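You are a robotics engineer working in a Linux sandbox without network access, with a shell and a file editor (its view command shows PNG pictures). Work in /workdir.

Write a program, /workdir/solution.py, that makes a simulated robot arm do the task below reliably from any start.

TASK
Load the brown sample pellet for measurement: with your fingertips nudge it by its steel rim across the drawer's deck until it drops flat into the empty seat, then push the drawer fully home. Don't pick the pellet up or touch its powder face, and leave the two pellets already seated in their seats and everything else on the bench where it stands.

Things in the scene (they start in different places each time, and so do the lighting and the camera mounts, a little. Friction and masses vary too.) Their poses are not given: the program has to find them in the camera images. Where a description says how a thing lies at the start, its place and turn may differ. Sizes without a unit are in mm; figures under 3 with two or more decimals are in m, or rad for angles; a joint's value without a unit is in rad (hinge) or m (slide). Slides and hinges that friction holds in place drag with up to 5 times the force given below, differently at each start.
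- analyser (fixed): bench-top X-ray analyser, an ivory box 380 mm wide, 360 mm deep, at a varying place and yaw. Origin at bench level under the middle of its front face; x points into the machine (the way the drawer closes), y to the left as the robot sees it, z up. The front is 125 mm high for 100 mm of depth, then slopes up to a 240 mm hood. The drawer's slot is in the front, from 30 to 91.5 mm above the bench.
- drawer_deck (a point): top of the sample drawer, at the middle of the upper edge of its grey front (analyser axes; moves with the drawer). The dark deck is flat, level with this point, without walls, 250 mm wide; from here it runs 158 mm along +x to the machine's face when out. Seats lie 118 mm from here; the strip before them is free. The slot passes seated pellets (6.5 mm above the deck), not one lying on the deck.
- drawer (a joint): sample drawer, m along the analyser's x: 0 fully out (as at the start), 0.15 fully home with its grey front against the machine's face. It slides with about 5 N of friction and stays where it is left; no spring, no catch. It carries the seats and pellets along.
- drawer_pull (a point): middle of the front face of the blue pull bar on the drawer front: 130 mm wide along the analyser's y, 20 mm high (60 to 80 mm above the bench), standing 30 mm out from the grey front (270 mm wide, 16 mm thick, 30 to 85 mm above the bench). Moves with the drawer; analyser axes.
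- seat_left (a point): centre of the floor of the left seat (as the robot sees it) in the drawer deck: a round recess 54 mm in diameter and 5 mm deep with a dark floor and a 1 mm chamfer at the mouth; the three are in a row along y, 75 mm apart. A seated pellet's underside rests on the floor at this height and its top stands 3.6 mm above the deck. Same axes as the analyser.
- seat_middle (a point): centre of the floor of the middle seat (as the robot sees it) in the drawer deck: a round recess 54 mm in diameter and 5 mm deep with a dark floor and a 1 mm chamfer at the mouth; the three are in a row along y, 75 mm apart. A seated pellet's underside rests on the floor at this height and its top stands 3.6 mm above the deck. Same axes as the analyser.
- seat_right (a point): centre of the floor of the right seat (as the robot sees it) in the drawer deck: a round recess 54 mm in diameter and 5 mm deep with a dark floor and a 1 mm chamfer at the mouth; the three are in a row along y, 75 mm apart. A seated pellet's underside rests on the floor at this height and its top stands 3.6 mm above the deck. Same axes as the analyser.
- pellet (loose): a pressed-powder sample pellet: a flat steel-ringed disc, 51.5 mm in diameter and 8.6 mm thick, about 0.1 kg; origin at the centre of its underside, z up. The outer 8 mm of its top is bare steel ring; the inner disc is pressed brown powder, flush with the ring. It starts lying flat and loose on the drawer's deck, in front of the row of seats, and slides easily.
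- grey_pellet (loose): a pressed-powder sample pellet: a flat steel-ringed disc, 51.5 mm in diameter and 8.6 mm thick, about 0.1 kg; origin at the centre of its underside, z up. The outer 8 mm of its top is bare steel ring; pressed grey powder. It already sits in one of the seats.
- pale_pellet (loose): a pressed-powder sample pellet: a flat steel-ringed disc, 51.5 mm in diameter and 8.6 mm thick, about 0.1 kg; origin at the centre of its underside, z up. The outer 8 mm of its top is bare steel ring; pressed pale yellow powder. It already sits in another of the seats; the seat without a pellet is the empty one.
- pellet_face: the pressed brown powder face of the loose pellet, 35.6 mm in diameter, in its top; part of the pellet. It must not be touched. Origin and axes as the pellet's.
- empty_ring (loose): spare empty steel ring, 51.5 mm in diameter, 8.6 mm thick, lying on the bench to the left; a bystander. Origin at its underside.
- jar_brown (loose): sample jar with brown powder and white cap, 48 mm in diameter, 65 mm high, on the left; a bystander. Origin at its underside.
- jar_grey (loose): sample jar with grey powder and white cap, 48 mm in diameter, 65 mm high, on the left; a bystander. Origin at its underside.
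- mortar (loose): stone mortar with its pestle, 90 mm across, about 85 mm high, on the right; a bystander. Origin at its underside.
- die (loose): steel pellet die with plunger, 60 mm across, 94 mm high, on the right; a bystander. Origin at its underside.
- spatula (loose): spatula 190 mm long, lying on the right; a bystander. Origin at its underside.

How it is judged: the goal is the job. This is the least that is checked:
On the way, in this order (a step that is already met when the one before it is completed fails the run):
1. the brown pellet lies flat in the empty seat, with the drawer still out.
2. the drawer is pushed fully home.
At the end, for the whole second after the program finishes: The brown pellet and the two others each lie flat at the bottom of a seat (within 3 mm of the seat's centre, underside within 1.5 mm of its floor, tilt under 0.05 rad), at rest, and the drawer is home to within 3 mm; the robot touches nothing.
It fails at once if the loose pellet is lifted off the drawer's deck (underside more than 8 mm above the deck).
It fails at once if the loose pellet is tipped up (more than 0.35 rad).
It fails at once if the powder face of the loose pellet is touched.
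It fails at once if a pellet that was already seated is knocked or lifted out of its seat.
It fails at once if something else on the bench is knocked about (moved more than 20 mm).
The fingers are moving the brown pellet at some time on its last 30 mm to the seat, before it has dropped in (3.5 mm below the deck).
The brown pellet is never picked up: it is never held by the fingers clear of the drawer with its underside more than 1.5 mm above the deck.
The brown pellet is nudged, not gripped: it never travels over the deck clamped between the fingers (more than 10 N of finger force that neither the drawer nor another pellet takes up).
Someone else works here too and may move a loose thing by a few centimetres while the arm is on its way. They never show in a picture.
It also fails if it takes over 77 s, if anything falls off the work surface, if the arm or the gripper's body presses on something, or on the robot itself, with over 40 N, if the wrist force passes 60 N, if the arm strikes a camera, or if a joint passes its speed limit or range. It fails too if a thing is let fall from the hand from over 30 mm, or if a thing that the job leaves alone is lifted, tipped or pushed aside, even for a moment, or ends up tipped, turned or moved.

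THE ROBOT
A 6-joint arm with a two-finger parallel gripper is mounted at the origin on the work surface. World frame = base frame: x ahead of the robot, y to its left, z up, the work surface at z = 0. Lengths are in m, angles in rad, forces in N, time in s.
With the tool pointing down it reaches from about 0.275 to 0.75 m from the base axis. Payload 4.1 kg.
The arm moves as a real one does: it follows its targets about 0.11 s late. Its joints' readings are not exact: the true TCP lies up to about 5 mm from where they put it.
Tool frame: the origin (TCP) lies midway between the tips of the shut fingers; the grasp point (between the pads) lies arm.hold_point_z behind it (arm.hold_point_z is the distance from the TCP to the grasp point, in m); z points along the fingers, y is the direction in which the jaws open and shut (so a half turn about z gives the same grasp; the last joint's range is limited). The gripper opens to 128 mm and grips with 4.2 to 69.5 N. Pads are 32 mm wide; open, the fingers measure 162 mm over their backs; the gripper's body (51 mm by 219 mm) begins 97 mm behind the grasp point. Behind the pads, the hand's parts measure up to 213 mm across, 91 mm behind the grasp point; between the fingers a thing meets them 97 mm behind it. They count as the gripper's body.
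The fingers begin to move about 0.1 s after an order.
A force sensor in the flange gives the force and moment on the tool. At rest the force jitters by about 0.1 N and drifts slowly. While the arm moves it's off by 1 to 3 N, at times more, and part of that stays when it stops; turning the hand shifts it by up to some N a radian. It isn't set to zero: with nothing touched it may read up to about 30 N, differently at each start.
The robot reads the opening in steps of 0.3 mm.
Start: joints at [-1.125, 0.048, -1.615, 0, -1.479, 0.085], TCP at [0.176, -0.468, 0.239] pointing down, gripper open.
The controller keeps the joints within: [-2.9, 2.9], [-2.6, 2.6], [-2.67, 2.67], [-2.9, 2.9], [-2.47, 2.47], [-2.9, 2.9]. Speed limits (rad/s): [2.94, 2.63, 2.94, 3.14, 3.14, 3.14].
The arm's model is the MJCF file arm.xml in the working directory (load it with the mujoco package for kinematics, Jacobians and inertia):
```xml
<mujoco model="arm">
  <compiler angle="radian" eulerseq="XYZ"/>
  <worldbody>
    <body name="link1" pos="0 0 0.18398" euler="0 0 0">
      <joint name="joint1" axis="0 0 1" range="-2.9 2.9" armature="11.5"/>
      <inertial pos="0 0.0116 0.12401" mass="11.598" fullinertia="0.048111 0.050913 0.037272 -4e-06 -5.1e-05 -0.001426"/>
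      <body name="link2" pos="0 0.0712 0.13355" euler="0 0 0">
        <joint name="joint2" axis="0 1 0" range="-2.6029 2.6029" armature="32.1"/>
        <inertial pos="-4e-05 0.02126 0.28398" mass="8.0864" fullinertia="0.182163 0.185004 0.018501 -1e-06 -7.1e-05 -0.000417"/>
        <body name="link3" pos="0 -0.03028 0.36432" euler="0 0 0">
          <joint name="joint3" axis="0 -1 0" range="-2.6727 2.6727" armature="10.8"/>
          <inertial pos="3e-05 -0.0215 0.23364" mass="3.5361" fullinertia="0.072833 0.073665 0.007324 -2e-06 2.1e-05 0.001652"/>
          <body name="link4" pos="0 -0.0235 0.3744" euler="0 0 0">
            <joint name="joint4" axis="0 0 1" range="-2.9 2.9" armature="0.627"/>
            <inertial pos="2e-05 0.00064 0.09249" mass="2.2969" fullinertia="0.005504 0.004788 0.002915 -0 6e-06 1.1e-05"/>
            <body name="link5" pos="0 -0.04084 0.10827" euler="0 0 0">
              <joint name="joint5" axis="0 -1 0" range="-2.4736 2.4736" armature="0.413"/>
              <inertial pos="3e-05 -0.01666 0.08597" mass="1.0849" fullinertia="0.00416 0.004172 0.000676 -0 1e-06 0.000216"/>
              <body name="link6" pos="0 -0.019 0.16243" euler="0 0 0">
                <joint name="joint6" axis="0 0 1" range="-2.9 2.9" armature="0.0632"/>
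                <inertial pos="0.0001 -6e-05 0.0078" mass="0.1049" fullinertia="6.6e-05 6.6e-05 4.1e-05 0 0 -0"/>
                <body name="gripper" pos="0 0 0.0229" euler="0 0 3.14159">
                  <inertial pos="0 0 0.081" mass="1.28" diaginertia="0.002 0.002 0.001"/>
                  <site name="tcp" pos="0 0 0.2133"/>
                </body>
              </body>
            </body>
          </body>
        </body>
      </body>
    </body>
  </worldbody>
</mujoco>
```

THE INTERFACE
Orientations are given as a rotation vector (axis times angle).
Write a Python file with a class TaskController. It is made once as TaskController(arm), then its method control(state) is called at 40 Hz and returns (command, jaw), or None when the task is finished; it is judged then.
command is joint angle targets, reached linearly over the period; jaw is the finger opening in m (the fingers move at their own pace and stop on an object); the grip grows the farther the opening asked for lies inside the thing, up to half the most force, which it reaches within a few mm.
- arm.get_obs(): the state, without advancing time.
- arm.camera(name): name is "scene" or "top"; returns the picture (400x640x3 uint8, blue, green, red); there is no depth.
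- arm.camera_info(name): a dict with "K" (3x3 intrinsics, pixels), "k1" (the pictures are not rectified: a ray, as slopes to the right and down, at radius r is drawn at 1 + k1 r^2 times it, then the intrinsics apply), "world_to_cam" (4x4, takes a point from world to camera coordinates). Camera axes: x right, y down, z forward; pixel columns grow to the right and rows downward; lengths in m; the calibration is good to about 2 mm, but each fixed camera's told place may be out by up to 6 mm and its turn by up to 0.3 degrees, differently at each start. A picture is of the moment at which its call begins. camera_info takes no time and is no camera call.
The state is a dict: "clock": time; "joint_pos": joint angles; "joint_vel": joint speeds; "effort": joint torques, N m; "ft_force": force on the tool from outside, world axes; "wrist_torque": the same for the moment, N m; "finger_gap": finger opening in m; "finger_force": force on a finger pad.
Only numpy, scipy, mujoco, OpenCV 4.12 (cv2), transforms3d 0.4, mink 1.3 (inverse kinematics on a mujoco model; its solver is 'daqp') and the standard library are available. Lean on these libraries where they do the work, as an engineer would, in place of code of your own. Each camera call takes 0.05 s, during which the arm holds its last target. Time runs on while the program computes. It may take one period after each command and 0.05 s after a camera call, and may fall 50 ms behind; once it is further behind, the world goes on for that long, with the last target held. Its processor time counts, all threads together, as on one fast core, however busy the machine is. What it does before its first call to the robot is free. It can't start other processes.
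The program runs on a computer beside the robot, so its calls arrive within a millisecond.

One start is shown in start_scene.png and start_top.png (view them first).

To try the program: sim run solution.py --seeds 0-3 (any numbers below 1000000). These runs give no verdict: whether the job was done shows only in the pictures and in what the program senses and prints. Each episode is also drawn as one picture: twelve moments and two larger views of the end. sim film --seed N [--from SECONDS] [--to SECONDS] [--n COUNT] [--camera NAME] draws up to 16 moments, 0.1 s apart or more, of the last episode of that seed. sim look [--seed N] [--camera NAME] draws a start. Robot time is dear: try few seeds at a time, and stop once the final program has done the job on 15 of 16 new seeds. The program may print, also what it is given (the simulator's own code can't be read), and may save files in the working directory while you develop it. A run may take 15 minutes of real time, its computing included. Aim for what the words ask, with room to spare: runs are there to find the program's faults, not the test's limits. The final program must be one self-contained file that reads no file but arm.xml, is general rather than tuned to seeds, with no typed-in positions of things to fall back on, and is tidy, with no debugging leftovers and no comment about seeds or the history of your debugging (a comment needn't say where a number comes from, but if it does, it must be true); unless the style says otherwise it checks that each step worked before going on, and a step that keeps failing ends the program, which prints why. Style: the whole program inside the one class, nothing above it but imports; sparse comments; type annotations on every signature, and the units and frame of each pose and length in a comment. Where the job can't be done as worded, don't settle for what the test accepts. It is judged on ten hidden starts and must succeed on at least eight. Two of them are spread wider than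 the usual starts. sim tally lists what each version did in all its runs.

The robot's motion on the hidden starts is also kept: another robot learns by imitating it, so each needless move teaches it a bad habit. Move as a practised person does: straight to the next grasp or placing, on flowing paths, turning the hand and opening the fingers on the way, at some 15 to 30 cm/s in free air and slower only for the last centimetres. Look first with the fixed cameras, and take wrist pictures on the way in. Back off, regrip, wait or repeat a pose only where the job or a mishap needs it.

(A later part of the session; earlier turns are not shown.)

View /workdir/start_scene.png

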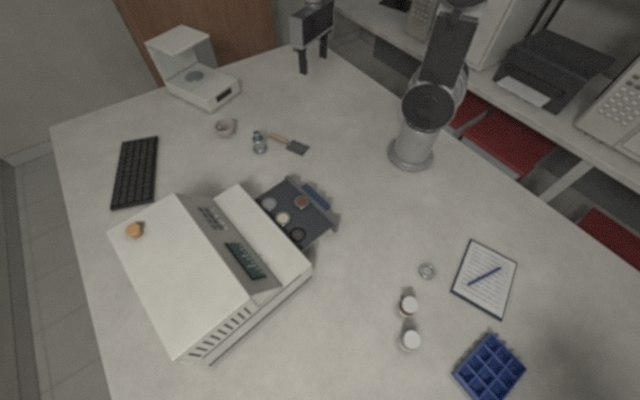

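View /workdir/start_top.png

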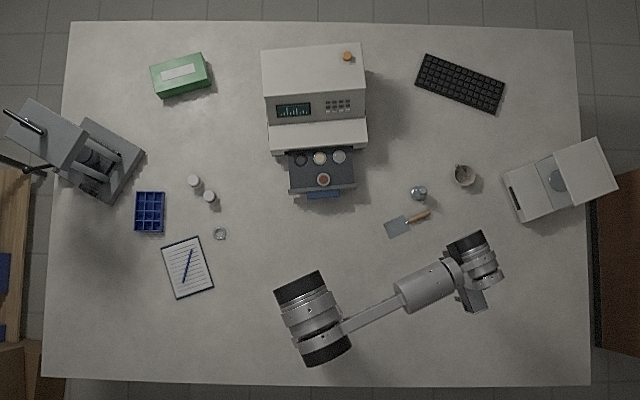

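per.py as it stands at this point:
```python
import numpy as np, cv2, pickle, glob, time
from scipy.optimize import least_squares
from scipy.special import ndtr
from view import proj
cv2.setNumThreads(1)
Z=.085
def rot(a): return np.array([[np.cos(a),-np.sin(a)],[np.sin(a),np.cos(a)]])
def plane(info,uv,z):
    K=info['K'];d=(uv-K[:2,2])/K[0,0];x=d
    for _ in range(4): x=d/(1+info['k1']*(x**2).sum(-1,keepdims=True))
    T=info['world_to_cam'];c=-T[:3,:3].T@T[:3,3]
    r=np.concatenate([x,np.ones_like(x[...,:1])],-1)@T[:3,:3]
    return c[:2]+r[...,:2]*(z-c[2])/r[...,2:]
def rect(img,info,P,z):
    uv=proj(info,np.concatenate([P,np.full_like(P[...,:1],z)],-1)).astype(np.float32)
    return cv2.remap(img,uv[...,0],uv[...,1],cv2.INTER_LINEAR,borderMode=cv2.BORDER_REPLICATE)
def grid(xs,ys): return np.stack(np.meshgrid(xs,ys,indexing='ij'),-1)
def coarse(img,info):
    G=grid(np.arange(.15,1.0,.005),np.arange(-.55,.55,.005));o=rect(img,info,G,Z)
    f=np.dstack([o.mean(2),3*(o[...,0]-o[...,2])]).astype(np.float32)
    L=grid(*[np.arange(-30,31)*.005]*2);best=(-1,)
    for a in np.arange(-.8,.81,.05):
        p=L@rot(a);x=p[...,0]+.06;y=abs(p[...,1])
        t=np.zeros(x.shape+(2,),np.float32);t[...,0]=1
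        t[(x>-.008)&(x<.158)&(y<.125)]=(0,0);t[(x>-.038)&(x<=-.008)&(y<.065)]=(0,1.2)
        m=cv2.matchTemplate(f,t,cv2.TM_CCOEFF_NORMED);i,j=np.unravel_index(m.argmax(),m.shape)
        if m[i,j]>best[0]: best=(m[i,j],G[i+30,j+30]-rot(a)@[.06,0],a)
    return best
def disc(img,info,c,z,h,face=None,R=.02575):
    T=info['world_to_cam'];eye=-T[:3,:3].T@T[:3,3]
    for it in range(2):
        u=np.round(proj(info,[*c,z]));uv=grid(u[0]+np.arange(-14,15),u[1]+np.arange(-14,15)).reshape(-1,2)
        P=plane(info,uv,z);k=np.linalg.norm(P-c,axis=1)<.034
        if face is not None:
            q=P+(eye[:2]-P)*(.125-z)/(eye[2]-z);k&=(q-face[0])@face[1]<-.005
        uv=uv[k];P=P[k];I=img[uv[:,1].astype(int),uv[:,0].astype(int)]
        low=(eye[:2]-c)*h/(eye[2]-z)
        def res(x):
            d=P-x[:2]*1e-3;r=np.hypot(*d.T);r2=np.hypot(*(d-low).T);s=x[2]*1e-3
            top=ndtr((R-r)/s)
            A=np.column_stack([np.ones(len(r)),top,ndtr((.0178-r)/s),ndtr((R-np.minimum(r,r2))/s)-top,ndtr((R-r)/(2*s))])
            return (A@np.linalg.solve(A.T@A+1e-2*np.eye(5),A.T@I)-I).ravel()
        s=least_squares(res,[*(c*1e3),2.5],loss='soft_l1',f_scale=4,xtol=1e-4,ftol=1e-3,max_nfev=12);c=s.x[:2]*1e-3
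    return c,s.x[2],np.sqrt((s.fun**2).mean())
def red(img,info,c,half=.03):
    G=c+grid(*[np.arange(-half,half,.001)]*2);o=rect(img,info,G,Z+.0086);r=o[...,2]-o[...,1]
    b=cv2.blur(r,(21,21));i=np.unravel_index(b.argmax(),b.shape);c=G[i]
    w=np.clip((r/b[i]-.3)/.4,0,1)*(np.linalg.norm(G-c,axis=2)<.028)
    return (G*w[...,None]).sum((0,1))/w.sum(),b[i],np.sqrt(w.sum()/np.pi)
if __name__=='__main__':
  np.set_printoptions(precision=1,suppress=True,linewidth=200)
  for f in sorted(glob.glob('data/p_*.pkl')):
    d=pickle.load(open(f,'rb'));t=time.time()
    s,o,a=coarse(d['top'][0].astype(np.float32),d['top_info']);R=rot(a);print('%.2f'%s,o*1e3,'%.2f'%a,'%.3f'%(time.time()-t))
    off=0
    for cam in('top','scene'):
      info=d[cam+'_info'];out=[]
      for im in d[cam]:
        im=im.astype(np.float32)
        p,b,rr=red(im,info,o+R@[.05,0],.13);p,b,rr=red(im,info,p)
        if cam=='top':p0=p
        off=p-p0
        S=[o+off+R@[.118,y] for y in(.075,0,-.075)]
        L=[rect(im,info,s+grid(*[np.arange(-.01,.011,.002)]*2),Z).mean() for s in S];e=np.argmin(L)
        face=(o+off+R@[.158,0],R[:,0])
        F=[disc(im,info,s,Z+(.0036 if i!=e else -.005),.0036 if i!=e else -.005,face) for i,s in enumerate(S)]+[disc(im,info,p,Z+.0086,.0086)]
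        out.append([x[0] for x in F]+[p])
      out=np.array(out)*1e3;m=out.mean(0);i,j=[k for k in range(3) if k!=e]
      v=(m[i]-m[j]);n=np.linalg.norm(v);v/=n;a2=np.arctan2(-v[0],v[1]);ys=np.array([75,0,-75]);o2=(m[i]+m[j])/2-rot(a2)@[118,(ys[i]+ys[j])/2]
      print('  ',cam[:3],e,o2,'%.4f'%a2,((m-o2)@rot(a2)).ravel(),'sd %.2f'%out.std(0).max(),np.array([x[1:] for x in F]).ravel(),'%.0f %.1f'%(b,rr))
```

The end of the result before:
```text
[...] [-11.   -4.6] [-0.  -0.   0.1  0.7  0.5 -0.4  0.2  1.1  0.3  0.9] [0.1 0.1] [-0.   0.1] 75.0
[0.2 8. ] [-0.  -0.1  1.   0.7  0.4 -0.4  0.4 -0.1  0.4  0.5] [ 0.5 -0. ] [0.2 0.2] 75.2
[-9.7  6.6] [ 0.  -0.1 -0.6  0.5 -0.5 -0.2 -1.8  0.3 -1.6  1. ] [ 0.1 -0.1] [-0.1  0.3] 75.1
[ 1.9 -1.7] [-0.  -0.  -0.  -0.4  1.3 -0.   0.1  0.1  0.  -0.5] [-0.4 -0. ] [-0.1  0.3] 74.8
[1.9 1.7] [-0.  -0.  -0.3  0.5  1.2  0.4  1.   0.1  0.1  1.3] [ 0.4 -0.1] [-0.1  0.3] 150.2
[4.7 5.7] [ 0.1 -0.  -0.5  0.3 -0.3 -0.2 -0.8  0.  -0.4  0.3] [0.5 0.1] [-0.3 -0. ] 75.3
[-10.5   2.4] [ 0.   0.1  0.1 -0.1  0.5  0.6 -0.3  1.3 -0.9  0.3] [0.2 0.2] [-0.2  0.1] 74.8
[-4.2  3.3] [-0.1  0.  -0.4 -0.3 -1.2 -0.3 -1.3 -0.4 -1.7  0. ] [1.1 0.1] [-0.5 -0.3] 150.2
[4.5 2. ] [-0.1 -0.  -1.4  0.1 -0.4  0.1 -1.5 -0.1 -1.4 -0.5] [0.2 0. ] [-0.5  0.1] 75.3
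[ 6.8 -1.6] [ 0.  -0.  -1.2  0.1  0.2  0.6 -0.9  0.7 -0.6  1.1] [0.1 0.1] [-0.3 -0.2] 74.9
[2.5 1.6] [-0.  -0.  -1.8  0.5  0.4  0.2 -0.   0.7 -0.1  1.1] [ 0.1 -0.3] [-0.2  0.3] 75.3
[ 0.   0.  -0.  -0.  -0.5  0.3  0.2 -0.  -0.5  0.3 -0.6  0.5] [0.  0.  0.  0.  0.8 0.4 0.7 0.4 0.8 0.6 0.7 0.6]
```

```bash
cd /workdir; cat > solution.py <<'E'
import itertools
from collections.abc import Callable, Generator
from typing import Any

import cv2
import mink
import mujoco
import numpy as np
from scipy.interpolate import BPoly, CubicSpline
from scipy.optimize import least_squares
from scipy.spatial import ConvexHull
from scipy.special import ndtr


class TaskController:
    """Slides the pellet into the empty seat in the V of two fingertips, then shuts the drawer.

    Units are m, rad, s and N. Frames:
      world:  the base frame as a camera sees it (the scene camera, unless one is named).
      drawer: origin on the bench under drawer_deck with the drawer out, analyser axes.
      arm:    the base frame as the joint readings give it; arm + self.bias = world.
    A pose is [x, y, z, heading] of the TCP, fingers down; heading is the yaw of tool x.
    """

    PERIOD = 0.025
    # Drawer frame, m.
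    DECK_Z = 0.085
    LOOSE_Z = DECK_Z + 0.0086
    SEATED_Z = DECK_Z + 0.0036
    SEATS = np.array([[0.118, 0.075], [0.118, 0.0], [0.118, -0.075]])
    FACE_X, LEDGE_Z = 0.158, 0.125
    PULL_X, TRAVEL = -0.038, 0.15
    HOVER_Z = DECK_Z + 0.028
    PUSH_Z = DECK_Z + 0.0048  # meets the loose pellet's rim, clears a seated one
    PULL_Z = 0.064
    # Radii of the pellet and its powder face, m.
    RIM, POWDER = 0.02575, 0.0178
    # Tool frame, m.
    OPEN, GAP = 0.128, 0.036
    PAD_HALF, FINGER = 0.016, 0.017
    NEST = PAD_HALF + np.sqrt(RIM**2 - (GAP / 2) ** 2)  # TCP to a pellet touching both pads
    STANDOFF = 0.011
    RUN_IN = 0.026  # length of the straight end of the pellet's route, m
    # Speeds, m/s.
    CRUISE, SLIDE, CREEP, TOUCH = 0.28, 0.07, 0.025, 0.010

    def __init__(self, arm: Any) -> None:
        cv2.setNumThreads(1)
        self.arm = arm
        self.model = mujoco.MjModel.from_xml_path("arm.xml")
        self.data = mujoco.MjData(self.model)
        self.config = mink.Configuration(self.model)
        self.task = mink.FrameTask("tcp", "site", position_cost=1.0, orientation_cost=0.3)
        self.limits = [mink.ConfigurationLimit(self.model)]
        self.state = arm.get_obs()
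        self.config.update(self.state["joint_pos"])
        self.cameras = {name: arm.camera_info(name) for name in ("top", "scene")}
        self.jaw = self.OPEN
        self.target = self.measured_pose()  # arm frame
        self.path = None  # time -> pose, arm frame
        self.time = 0.0  # place of self.target on self.path
        self.lead = 0.0  # how far self.target runs ahead of the clock, s
        self.bias = np.zeros(3)
        self.sight = np.zeros(2)  # change of the xy bias per m of z bias
        self.deck_felt = False
        self.steps = self.run()

    def control(self, state: dict) -> tuple[np.ndarray, float] | None:
        self.state = state
        try:
            next(self.steps)
        except StopIteration:
            return None
        except RuntimeError as reason:
            print(f"Stopped: {reason}")
            return None
        return self.solve_ik(self.target), self.jaw

    # ---- The job ----

    def run(self) -> Generator:
        self.survey()
        for attempt in range(4):
            if (yield from self.approach(register=attempt == 0)):
                yield from self.slide_pellet()
            if (yield from self.withdraw_and_check()):
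                break
        else:
            yield from self.follow()
            raise RuntimeError("the pellet is still not in its seat after four tries")
        yield from self.shut_drawer()
        print("Pellet seated and drawer home.")

    def approach(self, register: bool) -> Generator:
        """Sets the fingertips down behind the pellet; returns whether that worked."""
        self.plan_approach()
        if register:
            for lead_time in (1.25, 0.95):
                yield from self.follow(self.path.x[-2] - lead_time, then_look=True)
                state, picture = self.look("scene")
                found = self.register_hand(picture, state)
                pellet = self.find_pellet(picture, "scene")
                self.pellet = self.pellet if pellet is None else pellet
                self.plan_approach()
                if found:
                    break
        self.jaw = self.GAP
        for _ in range(4):
            times = np.arange(self.path.x[-2] - self.PERIOD, self.time, -2 * self.PERIOD)
            clear = (t for t in times if self.in_view(self.pellet, self.path(t - 0.1)))
            yield from self.follow(next(clear, self.time), then_look=True)
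            pellet = self.find_pellet(self.look("scene")[1], "scene")
            if pellet is None:
                return False
            if np.linalg.norm(pellet - self.pellet) < 0.003:
                break
            self.pellet = pellet
            self.plan_approach()
        else:
            return False
        return (yield from self.touch_down())

    def plan_approach(self) -> None:
        self.route = self.plan_route()
        self.heading = self.landing_heading()
        hover = self.behind(self.pellet, self.heading, self.NEST + self.STANDOFF, self.HOVER_Z)
        low = np.r_[hover[:2], self.DECK_Z + 0.005, hover[3]]
        way = self.to_arm(hover) - self.target
        length = np.linalg.norm(way[:3])
        speed = np.linalg.norm(self.path(self.time, 1)[:3]) if self.path else 0.0
        knots = []
        if length > 0.35:
            cruise = self.velocity_to_drawer(way) * self.CRUISE / length
            start = hover - cruise * (length - 0.35 * (self.CRUISE + speed)) / self.CRUISE
            brake = hover - cruise * 0.5 + [0, 0, 0.012, 0]
            knots = [(0.7, start, cruise), ((length - 0.35 * (self.CRUISE + speed)) / self.CRUISE - 0.5, brake, cruise)]
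            duration = 1.0
        else:
            duration = max(length / (0.14 + 0.17 * speed), abs(way[3]) / 0.9, 0.5)
        knots.append((duration, hover, [0, 0, -0.05, 0]))
        knots.append((0.55, low, [0, 0, -self.TOUCH, 0]))
        self.plan(knots)

    def touch_down(self) -> Generator:
        """Finds the deck's height by touch, as the joint readings are too coarse for the rim."""
        if self.deck_felt:
            return not (yield from self.follow(stop=lambda: self.state["finger_force"] > 1.0))
        low = self.to_drawer(self.path(self.path.x[-1]))
        felt = lambda: self.state["finger_force"] > 0.5
        if not (yield from self.follow(stop=felt)):
            self.plan([(0.012 / self.TOUCH, low - [0, 0, 0.012, 0], [0, 0, -self.TOUCH, 0])])
            if not (yield from self.follow(stop=felt)):
                return False
        self.halt()
        error = self.DECK_Z - self.target[2]
        if abs(error) > 0.006:
            return False
        self.bias += np.r_[self.sight, 1.0] * error
        self.deck_felt = True
        here = self.to_drawer(self.target)
        self.plan([(0.2, here + [0, 0, 0.003, 0], [0, 0, 0.012, 0])])
        yield from self.follow()
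        return True

    def slide_pellet(self) -> Generator:
        points, headings = self.route
        turn = np.linspace(self.heading, headings[0], 2 + int(abs(self.heading - headings[0]) / 0.15))
        lead_in = [self.behind(points[0], h, self.NEST + self.STANDOFF * (1 - k / (len(turn) - 1)), self.PUSH_Z)
                   for k, h in enumerate(turn)][1:-1]
        poses = np.array(lead_in + [self.behind(p, h, self.NEST, self.PUSH_Z) for p, h in zip(points, headings)])
        poses = np.array([self.target] + [self.to_arm(p) for p in poses])
        steps = np.linalg.norm(np.diff(poses, axis=0) * [1, 1, 1, 0.04], axis=1)
        along = np.cumsum(steps) - steps / 2
        contact = steps[: len(lead_in) + 1].sum()
        margin = np.maximum(np.minimum(along - contact, steps.sum() - along), 0)
        speeds = np.minimum(np.sqrt(self.CREEP**2 + 0.2 * margin), self.SLIDE)
        times = self.time + np.r_[0, np.cumsum(steps / speeds)]
        self.path = CubicSpline(times, poses, bc_type=((1, self.path(self.time, 1)), "natural"))
        jammed = lambda: self.state["finger_force"] > 2.0
        if (yield from self.follow(stop=jammed, then_look=True)):
            return self.halt()

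        # The pellet in the V marks where the hand really is.
        state, picture = self.look("scene")
        hand = self.to_drawer(self.measured_pose(state))
        expected = hand[:2] + self.rotation(hand[3]) @ [self.NEST, 0]
        seen = self.find_pellet(picture, "scene")
        if seen is not None and self.in_view(seen, self.measured_pose(state)):
            if np.linalg.norm(seen - expected) > 0.008:
                return
            self.bias[:2] += self.axes @ (seen - expected)

        way = self.seat - points[-1]
        length = np.linalg.norm(way)
        way /= length
        mouth = self.behind(self.seat - way * length * 0.4, headings[-1], self.NEST, self.PUSH_Z)
        past = self.behind(self.seat + way * 0.002, headings[-1], self.NEST, self.PUSH_Z)
        self.plan([(0.65, mouth, np.r_[way * 0.02, 0, 0]), (0.9, past, np.zeros(4))])
        if (yield from self.follow(stop=jammed)):
            self.halt()

    def withdraw_and_check(self) -> Generator:
        """Swings back towards the pull bar; returns whether the pellet then shows in its seat."""
        here = self.to_drawer(self.target)
        back = np.r_[self.rotation(here[3]) @ [-1, 0], 0, 0]
        clear = here + back * 0.012
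        clear[2] = max(here[2], self.DECK_Z + 0.018)
        front = np.array([self.PULL_X - self.PAD_HALF - 0.016, 0, self.DECK_Z + 0.012, 0])
        duration = 0.35 + np.linalg.norm(front[:2] - clear[:2]) / 0.26
        self.plan([(0.4, clear, back * 0.07 + [0, 0, 0.05, 0]), (duration, front, [-0.03, 0, -0.07, 0])])
        yield from self.follow(then_look=True)
        for name in ("top", "scene", "top", "scene"):
            pellet = self.find_pellet(self.look(name)[1], name, self.SEATED_Z)
            if pellet is not None and np.linalg.norm(pellet - self.seat) < 0.0025:
                return True
            if pellet is not None:
                break
        self.halt()
        self.plan([(0.4, front + [0, 0, 0.025, 0], np.zeros(4))])
        yield from self.follow()
        self.pellet = self.find_pellet(self.look("scene")[1], "scene")
        if self.pellet is None:
            raise RuntimeError("the brown pellet is no longer to be seen on the deck")
        return False

    def shut_drawer(self) -> Generator:
        contact = np.array([self.PULL_X - self.PAD_HALF, 0, self.PULL_Z, 0])
        ahead = np.array([1.0, 0, 0, 0])
        home = contact + ahead * self.TRAVEL
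        self.plan([(0.65, contact - ahead * 0.002, ahead * 0.04)])
        idle = []
        yield from self.follow(stop=lambda: idle.append(self.state["ft_force"]))
        zero = np.median(idle, axis=0)
        push = lambda: (zero - self.state["ft_force"])[:2] @ self.axes[:, 0]

        drag = []
        self.plan([(0.4, contact + ahead * 0.034, ahead * 0.14),
                   (0.5, contact + ahead * 0.104, ahead * 0.14),
                   (0.6, home - ahead * 0.004, ahead * 0.008)])
        blocked = yield from self.follow(stop=lambda: drag.append(push()) or drag[-1] > 42)
        if not blocked:
            limit = np.median(drag) + 7
            self.plan([(2.0, home + ahead * 0.012, ahead * 0.008)])
            blocked = yield from self.follow(stop=lambda: push() > limit)
        self.halt()
        here = self.to_drawer(self.target)
        self.plan([(0.7, here + [-0.04, 0, 0, 0], np.zeros(4)), (0.15, here + [-0.04, 0, 0, 0], np.zeros(4))])
        yield from self.follow()
        if not blocked or here[0] < home[0] - 0.004:
            raise RuntimeError(f"the drawer's stop was not felt at home ({here[0] - home[0]:+.4f} m)")

    # ---- Push geometry, all in the drawer frame ----

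    def plan_route(self) -> tuple[np.ndarray, np.ndarray]:
        """The pellet's points up to the straight run into the seat, and the hand's headings."""
        way = self.seat - self.pellet
        if np.linalg.norm(way) < 0.02 or (way[0] < self.RUN_IN + 0.005 and abs(way[1]) < 0.7 * way[0]):
            direction = np.arctan2(way[1], way[0])
            if abs(direction) > 2.0:
                raise RuntimeError("the pellet lies beyond its seat, with no room to get behind it")
            return self.pellet[None], np.clip([0.85 * direction], -1.4, 1.4)
        gate = self.seat - [self.RUN_IN, 0]
        others = self.SEATS[self.SEATS[:, 1] != self.seat[1]]
        room = min(2 * self.RIM + 0.006, np.linalg.norm(others - self.pellet, axis=1).min() - 0.0005)
        u = np.linspace(0, 1, 20)
        for x in np.arange(min((self.pellet[0] + gate[0]) / 2, gate[0] - 0.015), 0.0, -0.003):
            curve = BPoly(np.array([self.pellet, [x, gate[1]], gate])[:, None], [0, 1])
            if np.linalg.norm(curve(u)[:, None] - others, axis=2).min() > room:
                break
        tangent = curve(u, 1)
        direction = np.arctan2(tangent[:, 1], tangent[:, 0])
        # End turned just enough for the scene camera to see past the gripper's body.
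        turns = np.arange(0, 0.36, 0.05)
        end = next((h for h in turns if self.in_view(
            gate, self.to_arm(self.behind(gate, h, self.NEST, self.PUSH_Z)))), turns[-1])
        return curve(u), 0.7 * direction + end * np.cos(direction).clip(0)

    def landing_heading(self) -> float:
        """The heading nearest the route's first that puts a fingertip well onto the deck."""
        wanted = self.route[1][0]
        corners = np.array(list(itertools.product(
            (-self.PAD_HALF, self.PAD_HALF), (-self.GAP / 2 - self.FINGER, -self.GAP / 2, self.GAP / 2,
                                              self.GAP / 2 + self.FINGER)))) - [self.NEST + self.STANDOFF, 0]
        for heading in sorted(np.r_[wanted, np.arange(-1.4, 1.41, 0.1)], key=lambda h: abs(h - wanted)):
            x, y = (self.pellet + corners @ self.rotation(heading).T).T
            if self.deck_felt or np.any((x > -0.002) & (abs(y) < 0.119)):
                return heading
        raise RuntimeError("there is no room on the deck behind the pellet")

    def behind(self, point: np.ndarray, heading: float, distance: float, z: float) -> np.ndarray:
        return np.r_[point - self.rotation(heading) @ [distance, 0], z, heading]

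    # ---- Motion ----

    def plan(self, knots: list[tuple]) -> None:
        """Continues the path smoothly through (duration, pose, velocity) knots, drawer frame."""
        rest = np.zeros(4)
        rates = [self.path(self.time, n) if self.path else rest for n in (1, 2)]
        values = [[self.target, *rates]]
        values += [[self.to_arm(pose), np.r_[self.axes @ v[:2], v[2:]], rest] for _, pose, v in knots]
        self.path = BPoly.from_derivatives(self.time + np.cumsum([0] + [k[0] for k in knots]), values)

    def follow(self, until: float = np.inf, stop: Callable | None = None, then_look: bool = False) -> Generator:
        """Runs along the path; returns True if stop() cut that short."""
        until = min(until, self.path.x[-1])
        while self.time < until - 1e-6:
            if stop and stop():
                return True
            # A picture holds the target for two periods: gain one before it and one after.
            step = self.PERIOD + self.lead
            self.lead = 0.0
            if then_look and self.time + step + self.PERIOD >= until:
                step += self.PERIOD
                self.lead = self.PERIOD
            self.time += step
            end = min(self.time, self.path.x[-1])
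            self.target = self.path(end) + self.path(end, 1) * (self.time - end)
            yield
        return False

    def halt(self) -> None:
        self.target, self.path, self.lead = self.measured_pose(), None, 0.0

    def solve_ik(self, pose: np.ndarray) -> np.ndarray:
        """Joint angles for a pose in the arm frame."""
        down = mink.SO3.from_z_radians(pose[3]) @ mink.SO3.from_x_radians(np.pi)
        self.task.set_target(mink.SE3.from_rotation_and_translation(down, pose[:3]))
        for _ in range(2):
            velocity = mink.solve_ik(self.config, [self.task], 1.0, "daqp", damping=1e-8, limits=self.limits)
            self.config.integrate_inplace(velocity, 1.0)
        return self.config.q

    def measured_pose(self, state: dict | None = None) -> np.ndarray:
        """The pose the joints report, arm frame."""
        self.data.qpos[:] = (state or self.state)["joint_pos"]
        mujoco.mj_kinematics(self.model, self.data)
        site = self.data.site("tcp")
        return np.r_[site.xpos, np.arctan2(site.xmat[3], site.xmat[0])]

    def to_arm(self, pose: np.ndarray) -> np.ndarray:
        world = np.r_[self.origins["scene"] + self.axes @ pose[:2], pose[2]]
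        return np.r_[world - self.bias, pose[3] + self.yaw]

    def to_drawer(self, pose: np.ndarray) -> np.ndarray:
        world = pose[:3] + self.bias
        return np.r_[(world[:2] - self.origins["scene"]) @ self.axes, world[2], pose[3] - self.yaw]

    def velocity_to_drawer(self, velocity: np.ndarray) -> np.ndarray:
        return np.r_[velocity[:2] @ self.axes, velocity[2:]]

    # ---- Vision ----

    def look(self, name: str) -> tuple[dict, np.ndarray]:
        state = self.arm.get_obs()
        return state, self.arm.camera(name).astype(np.float32)

    def survey(self) -> None:
        """Places the drawer in both cameras, and finds the empty seat and the pellet."""
        for _ in range(3):
            top, self.backdrop = self.look("top")[1], self.look("scene")[1]
            if self.locate_drawer(top) and self.link_cameras(top, self.backdrop):
                return
        raise RuntimeError("the drawer with its three pellets was not found in the pictures")

    def locate_drawer(self, top: np.ndarray) -> bool:
        bench = self.grid(np.arange(0.15, 1.0, 0.005), np.arange(-0.6, 0.6, 0.005))
        view = self.sample(top, "top", bench, self.DECK_Z)
        features = np.dstack([view.mean(2), 3 * (view[..., 0] - view[..., 2])])
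        patch = self.grid(*[np.arange(-30, 31) * 0.005] * 2)
        best = -1.0
        for yaw in np.arange(-0.75, 0.76, 0.05):
            x, y = np.moveaxis(patch @ self.rotation(yaw) + [0.06, 0], -1, 0)
            deck = (x > -0.008) & (x < self.FACE_X) & (abs(y) < 0.125)
            pull = (x > self.PULL_X) & (x <= -0.008) & (abs(y) < 0.065)
            template = np.dstack([~(deck | pull), 1.2 * pull]).astype(np.float32)
            _, score, _, (j, i) = cv2.minMaxLoc(cv2.matchTemplate(features, template, cv2.TM_CCOEFF_NORMED))
            if score > best:
                best, self.yaw, self.axes = score, yaw, self.rotation(yaw)
                self.origins = {"top": bench[i + 30, j + 30] - self.axes @ [0.06, 0]}

        spot = self.grid(*[np.linspace(-0.008, 0.008, 7)] * 2)
        seats = self.origins["top"] + self.SEATS @ self.axes.T
        order = np.argsort([self.sample(top, "top", s + spot, self.DECK_Z).mean() for s in seats])
        self.seat, self.seated = self.SEATS[order[0]], self.SEATS[np.sort(order[1:])]
        left, right = (self.fit_seated(top, "top", s) for s in self.seated)
        row = left - right
        self.yaw = np.arctan2(-row[0], row[1])
        self.axes = self.rotation(self.yaw)
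        self.origins["top"] = (left + right) / 2 - self.axes @ self.seated.mean(0)
        return abs(np.linalg.norm(row) - (self.seated[0, 1] - self.seated[1, 1])) < 0.003

    def link_cameras(self, top: np.ndarray, scene: np.ndarray) -> bool:
        """Carries the sharp top camera's layout over to the scene camera, by the three pellets."""
        self.origins["scene"] = self.origins["top"]
        above, aside = self.find_pellet(top, "top"), self.find_pellet(scene, "scene")
        if above is None or aside is None:
            return False
        first = self.origins["scene"] = self.origins["top"] + self.axes @ (aside - above)
        more = [self.fit_seated(scene, "scene", s) - self.axes @ s for s in self.seated]
        self.origins["scene"] = np.mean([o for o in [first, *more] if np.linalg.norm(o - first) < 0.003], axis=0)
        self.pellet = above
        self.bias[:2] = (self.origins["scene"] - self.origins["top"]) / 2
        return True

    def fit_seated(self, picture: np.ndarray, name: str, seat: np.ndarray) -> np.ndarray:
        """World xy of the pellet in a seat (drawer xy), from a fit of a blurred ringed disc."""
        centre, eye = self.origins[name] + self.axes @ seat, self.eye(name)
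        for _ in range(2):
            u, v = self.project(name, np.r_[centre, self.SEATED_Z]).round().astype(int)
            pixels = self.grid(np.arange(u - 14, u + 15), np.arange(v - 14, v + 15)).reshape(-1, 2)
            points = self.unproject(name, pixels, self.SEATED_Z)
            at_ledge = points + (eye[:2] - points) * (self.LEDGE_Z - self.SEATED_Z) / (eye[2] - self.SEATED_Z)
            keep = np.linalg.norm(points - centre, axis=1) < 0.034
            keep &= (at_ledge - self.origins[name]) @ self.axes[:, 0] < self.FACE_X - 0.008
            points, colours = points[keep], picture[pixels[keep, 1], pixels[keep, 0]]

            def misfit(x: np.ndarray) -> np.ndarray:  # x: centre and blur, mm
                r = np.linalg.norm(points - x[:2] / 1000, axis=1)
                edges = [ndtr((radius - r) * 1000 / x[2]) for radius in (self.RIM, self.POWDER)]
                return self.unexplained(np.column_stack([np.ones(len(r)), *edges]), colours).ravel()

            fit = least_squares(misfit, np.r_[centre * 1000, 2.5], loss="soft_l1", f_scale=4, ftol=1e-3, max_nfev=12)
            centre = fit.x[:2] / 1000
        return centre

    def find_pellet(self, picture: np.ndarray, name: str, z: float = LOOSE_Z) -> np.ndarray | None:
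        """Drawer xy of the brown face at height z, or None unless a whole one shows."""
        deck = self.grid(np.arange(-0.02, 0.17, 0.002), np.arange(-0.14, 0.14, 0.002))
        view = self.sample(picture, name, self.origins[name] + deck @ self.axes.T, z)
        blue, green, red = cv2.split(cv2.blur(view, (11, 11)))
        brown = (red - green - 0.4 * (green - blue)) / (red + green + 20)
        inner = np.s_[12:-14, 10:-10]
        centre = deck[inner].reshape(-1, 2)[brown[inner].argmax()]
        patch = self.grid(*[np.arange(-30, 31) * 0.001] * 2)
        r = np.linalg.norm(patch, axis=2)
        for _ in range(3):
            view = self.sample(picture, name, self.origins[name] + (centre + patch) @ self.axes.T, z)
            redness = view[..., 2] - view[..., 1]
            redness -= np.median(redness[(r > 0.024) & (r < 0.03)])
            level = redness[r < 0.011].mean()
            if level < 3:
                return None
            weight = np.clip((redness / level - 0.3) / 0.4, 0, 1) * (r < 0.025)
            centre = centre + np.average(patch.reshape(-1, 2), axis=0, weights=weight.ravel())
        radius = np.sqrt(weight.sum() / np.pi) / 1000
        return centre if abs(radius - self.POWDER) < 0.0025 else None

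    def register_hand(self, picture: np.ndarray, state: dict) -> bool:
        """Sets the xy bias from where the fingertips show against the empty-bench picture."""
        pose, half = self.measured_pose(state), state["finger_gap"] / 2
        fingers = [self.box(pose, (-self.PAD_HALF, self.PAD_HALF), (s * (half + inset), s * (half + self.FINGER)), (0, top))
                   for s in (-1, 1) for inset, top in ((0, 0.057), (0.008, 0.11))]
        body = self.box(pose, (-0.029, 0.029), (-0.113, 0.113), (0.097, 0.3))
        tips = np.array([fingers[0][::2].mean(0), fingers[2][::2].mean(0)])
        eye = self.eye("scene")
        tip = tips[np.linalg.norm(tips - eye, axis=1).argmin()]
        centre = self.project("scene", tip)
        pixels = self.grid(*[np.arange(-12, 13)] * 2).reshape(-1, 2)
        pixels = pixels[np.linalg.norm(pixels, axis=1) < 12] + centre
        pixels = pixels[self.outside(body, pixels) > 2]
        inside = -np.min([self.outside(finger, pixels) for finger in fingers], axis=0)
        cover = ndtr(inside / 1.1)
        if cover.sum() < 25:
            return False
        slope = (pixels - centre) / 12
        now, before = picture.mean(2), self.backdrop.mean(2)

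        def misfit(shift: np.ndarray) -> np.ndarray:  # shift: px
            u, v = (pixels + shift).T
            seen, bench = (map_coordinates(image, [v, u], order=1, mode="nearest") for image in (now, before))
            bench = bench * (1 - cover)
            return self.unexplained(np.column_stack([cover, bench, bench[:, None] * slope]), seen)

        shifts = self.grid(*[np.arange(-4.5, 4.6, 1.5)] * 2).reshape(-1, 2)
        start = min(shifts, key=lambda s: np.square(misfit(s)).sum())
        fit = least_squares(misfit, start + 0.01, loss="soft_l1", f_scale=5, ftol=1e-3, max_nfev=10)
        spread = np.std(fit.fun) / np.linalg.svd(fit.jac, compute_uv=False)[-1]  # px
        self.fit_info = (fit.x, np.std(fit.fun), spread, cover.sum())
        if spread > 0.15 or np.abs(fit.x).max() > 6:
            return False
        self.bias[:2] = self.unproject("scene", centre + fit.x, tip[2]) - tip[:2]
        self.sight = (eye - tip)[:2] / (eye - tip)[2]
        return True

    def in_view(self, pellet: np.ndarray, pose: np.ndarray) -> bool:
        """Whether the scene camera sees the face (drawer xy) past a hand at pose (arm frame)."""
        pose = pose + np.r_[self.bias, 0]
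        turns = np.linspace(0, 2 * np.pi, 12, endpoint=False)
        edge = self.origins["scene"] + self.axes @ pellet + self.POWDER * np.c_[np.cos(turns), np.sin(turns)]
        edge = np.c_[edge, np.full(len(edge), self.LOOSE_Z)]
        rays = edge + (self.eye("scene") - edge) * np.linspace(0, 0.6, 60)[:, None, None] - pose[:3]
        x, y = np.moveaxis(abs(rays[..., :2] @ self.rotation(pose[3])), -1, 0)
        z = rays[..., 2]
        fingers = (x < self.PAD_HALF) & (y < self.GAP / 2 + self.FINGER) & (z > 0)
        body = (x < 0.03) & (y < 0.113) & (z > 0.1) & (z < 0.215)
        wrist = (np.hypot(x, y) < 0.06) & (z > 0.2)
        return not np.any(fingers | body | wrist)

    def box(self, pose: np.ndarray, xs: tuple, ys: tuple, heights: tuple) -> np.ndarray:
        """Corners, in pose's frame, of a box given ahead of, left of and above the TCP."""
        corners = np.array(list(itertools.product(xs, ys, heights)))
        return pose[:3] + np.c_[corners[:, :2] @ self.rotation(pose[3]).T, corners[:, 2]]

    def outside(self, corners: np.ndarray, pixels: np.ndarray) -> np.ndarray:
        """Signed distance, px, of scene pixels from the outline of world points."""
        lines = ConvexHull(self.project("scene", corners)).equations
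        return (pixels @ lines[:, :2].T + lines[:, 2]).max(1)

    def eye(self, name: str) -> np.ndarray:
        """The camera's world position."""
        return np.linalg.inv(self.cameras[name]["world_to_cam"])[:3, 3]

    def project(self, name: str, points: np.ndarray) -> np.ndarray:
        """Pixels of world points."""
        info = self.cameras[name]
        local = points @ info["world_to_cam"][:3, :3].T + info["world_to_cam"][:3, 3]
        slopes = local[..., :2] / local[..., 2:]
        slopes = slopes * (1 + info["k1"] * np.square(slopes).sum(-1, keepdims=True))
        return slopes @ info["K"][:2, :2].T + info["K"][:2, 2]

    def unproject(self, name: str, pixels: np.ndarray, z: float) -> np.ndarray:
        """World xy where the pixels' rays reach height z."""
        info, eye = self.cameras[name], self.eye(name)
        slopes = cv2.undistortPoints(pixels.reshape(-1, 1, 2).astype(float), info["K"], np.r_[info["k1"], 0, 0, 0])
        rays = cv2.convertPointsToHomogeneous(slopes)[:, 0] @ info["world_to_cam"][:3, :3]
        return (eye[:2] + rays[:, :2] * (z - eye[2]) / rays[:, 2:]).reshape(pixels.shape)

    def sample(self, picture: np.ndarray, name: str, points: np.ndarray, z: float) -> np.ndarray:
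        """The picture's colours on a grid of world xy at height z."""
        pixels = self.project(name, np.dstack([points, np.full(points.shape[:2], z)])).astype(np.float32)
        return cv2.remap(picture, pixels, None, cv2.INTER_LINEAR, borderMode=cv2.BORDER_REPLICATE)

    @staticmethod
    def unexplained(basis: np.ndarray, values: np.ndarray) -> np.ndarray:
        return values - basis @ np.linalg.lstsq(basis, values, rcond=None)[0]

    @staticmethod
    def grid(xs: np.ndarray, ys: np.ndarray) -> np.ndarray:
        return np.stack(np.meshgrid(xs, ys, indexing="ij"), axis=-1)

    @staticmethod
    def rotation(angle: float) -> np.ndarray:
        return np.array([[np.cos(angle), -np.sin(angle)], [np.sin(angle), np.cos(angle)]])
E
sed -i 's/^from scipy.optimize/from scipy.ndimage import map_coordinates\nfrom scipy.optimize/' solution.py
cat > devtail.py <<'E'

import pickle, time
np.set_printoptions(precision=1,suppress=True,linewidth=200)
Base=TaskController
class TaskController(Base):
    def __init__(s,arm):
        s.log=[];s.pics=[];s.msgs=[];s.phase='';super().__init__(arm)
    def say(s,*a):
        m='%.2f '%s.state['clock']+' '.join(str(x) for x in a);s.msgs.append(m);print(m)
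    def look(s,n):
        r=super().look(n);s.pics.append((n,r[0],r[1].astype(np.uint8)));return r
    def survey(s):
        super().survey();s.say('origin',s.origins['top']*1e3,'yaw %.2f'%s.yaw,'seat',s.seat[1],'bias',s.bias*1e3)
    def find_pellet(s,p,n,*a):
        r=super().find_pellet(p,n,*a)
        s.say(' pellet',n,None if r is None else r*1e3,'hand',s.to_drawer(s.measured_pose())*[1e3,1e3,1e3,57.3] if s.path else '');return r
    def register_hand(s,p,st):
        r=super().register_hand(p,st);s.say('reg',r,[np.round(x,2).tolist() for x in getattr(s,'fit_info',[])],s.bias*1e3);return r
    def touch_down(s):
        s.phase='touch';r=yield from super().touch_down();s.say('touch',r,s.bias*1e3);return r
    def slide_pellet(s):
        s.phase='slide';b=s.bias.copy();yield from super().slide_pellet();s.say('slid; corr',(s.bias-b)[:2]@s.axes*1e3,'ff',round(s.state['finger_force'],2));s.phase='back'
    def shut_drawer(s):
        s.phase='shut';yield from super().shut_drawer()
        s.say('home',max(l[3][0] for l in s.log if l[1]=='shut')*1e3-96)
    def control(s,st):
        r=super().control(st)
        s.log.append((st,s.phase,s.to_drawer(s.target),s.to_drawer(s.measured_pose())))
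        if r is None:
            s.look('top');s.look('scene')
            o=s.origins['top'];pickle.dump(dict(log=s.log,pics=s.pics,cams=s.cameras,msgs=s.msgs,axes=s.axes,origins=s.origins),open('data/r_%d_%d.pkl'%(o[0]*1e3,o[1]*1e3),'wb'))
        return r
E
cat > go.sh <<'E'
cat solution.py devtail.py > dev.py; sim run dev.py --seeds $1
E
cat > off.py <<'E'
import pickle,glob,numpy as np,time
from solution import TaskController as T
np.set_printoptions(precision=1,suppress=True)
class A:
    def __init__(s,d):s.d=d
    def get_obs(s):return s.d['obs']
    def camera(s,n):return s.d[n][0]
    def camera_info(s,n):return s.d[n+'_info']
for f in sorted(glob.glob('data/p_*')):
    c=T(A(pickle.load(open(f,'rb'))));t=time.time();c.survey();t1=time.time();c.plan_approach()
    print('%.2f %.3f'%(t1-t,time.time()-t1),c.origins['top']*1e3,c.bias*1e3,round(c.yaw,3),c.seat[1],c.pellet*1e3,c.heading*57.3,c.route[1][[0,-1]]*57.3,c.path.x)
E
OMP_NUM_THREADS=1 python off.py
```

```text
0.12 0.001 [465.  -24.8] [ 4.  -4.9  0. ] 0.179 0.0 [ 39.4 -27.8] 32.6333587245354 [32.6  0. ] [0.  0.7 1.7 2.7 3.2]
0.12 0.001 [ 462.  -120.8] [-5.4 -1.9  0. ] -0.198 -0.075 [38.5  8.2] -50.52649340985276 [-50.5   0. ] [0.  0.7 1.6 2.6 3.2]
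0.12 0.001 [482.3 -47.3] [0.3 4.  0. ] 0.033 -0.075 [ 52.1 -38.4] -42.98975980153622 [-43.   0.] [0.  0.7 1.8 2.8 3.3]
0.12 0.001 [512.7 -23.5] [-5.4  3.5  0. ] -0.167 0.075 [ 40.2 -29.4] 53.25436531758687 [53.3  0. ] [0.  0.7 1.7 2.7 3.3]
0.11 0.001 [460.4  61.2] [ 1.  -0.9  0. ] -0.086 0.075 [48.8 -0.4] 51.801046699680015 [51.8  0. ] [0.  0.7 2.  3.  3.5]
0.12 0.001 [535.9 137. ] [1.2 1.1 0. ] -0.174 0.0 [52.9 28.6] -38.92134605328339 [-38.9   0. ] [0.  0.7 2.6 3.6 4.2]
0.12 0.001 [503.3 -24.4] [2.2 2.9 0. ] -0.05 0.075 [49.6 28.3] 45.88907858928783 [45.9  0. ] [0.  0.7 1.9 2.9 3.5]
0.12 0.001 [554.9 -39. ] [-5.5  1.5  0. ] 0.107 0.075 [46.4 24.7] 45.90771607907135 [45.9  0. ] [0.  0.7 2.  3.  3.5]
0.11 0.001 [530.4 199.9] [-2.6  1.6  0. ] -0.107 0.0 [46.6 24.4] -32.912861296249005 [-32.9   0. ] [0.  0.7 2.8 3.8 4.3]
0.11 0.001 [504.9  42.5] [1.8 0.9 0. ] 0.108 -0.075 [ 51.3 -78.2] 6.158747847714626 [6.2 0. ] [0.  0.7 1.9 2.9 3.4]
0.12 0.001 [521.4 -17.9] [ 3.2 -0.5  0. ] -0.183 0.075 [ 31.4 -83.8] 55.43744918771832 [55.4  0. ] [0.  0.7 1.6 2.6 3.1]
0.13 0.001 [486.9 -56.2] [1.2 1.1 0. ] -0.141 0.075 [ 30.9 -12.2] 49.48802796352086 [49.5  0. ] [0.  0.7 1.6 2.6 3.2]
```

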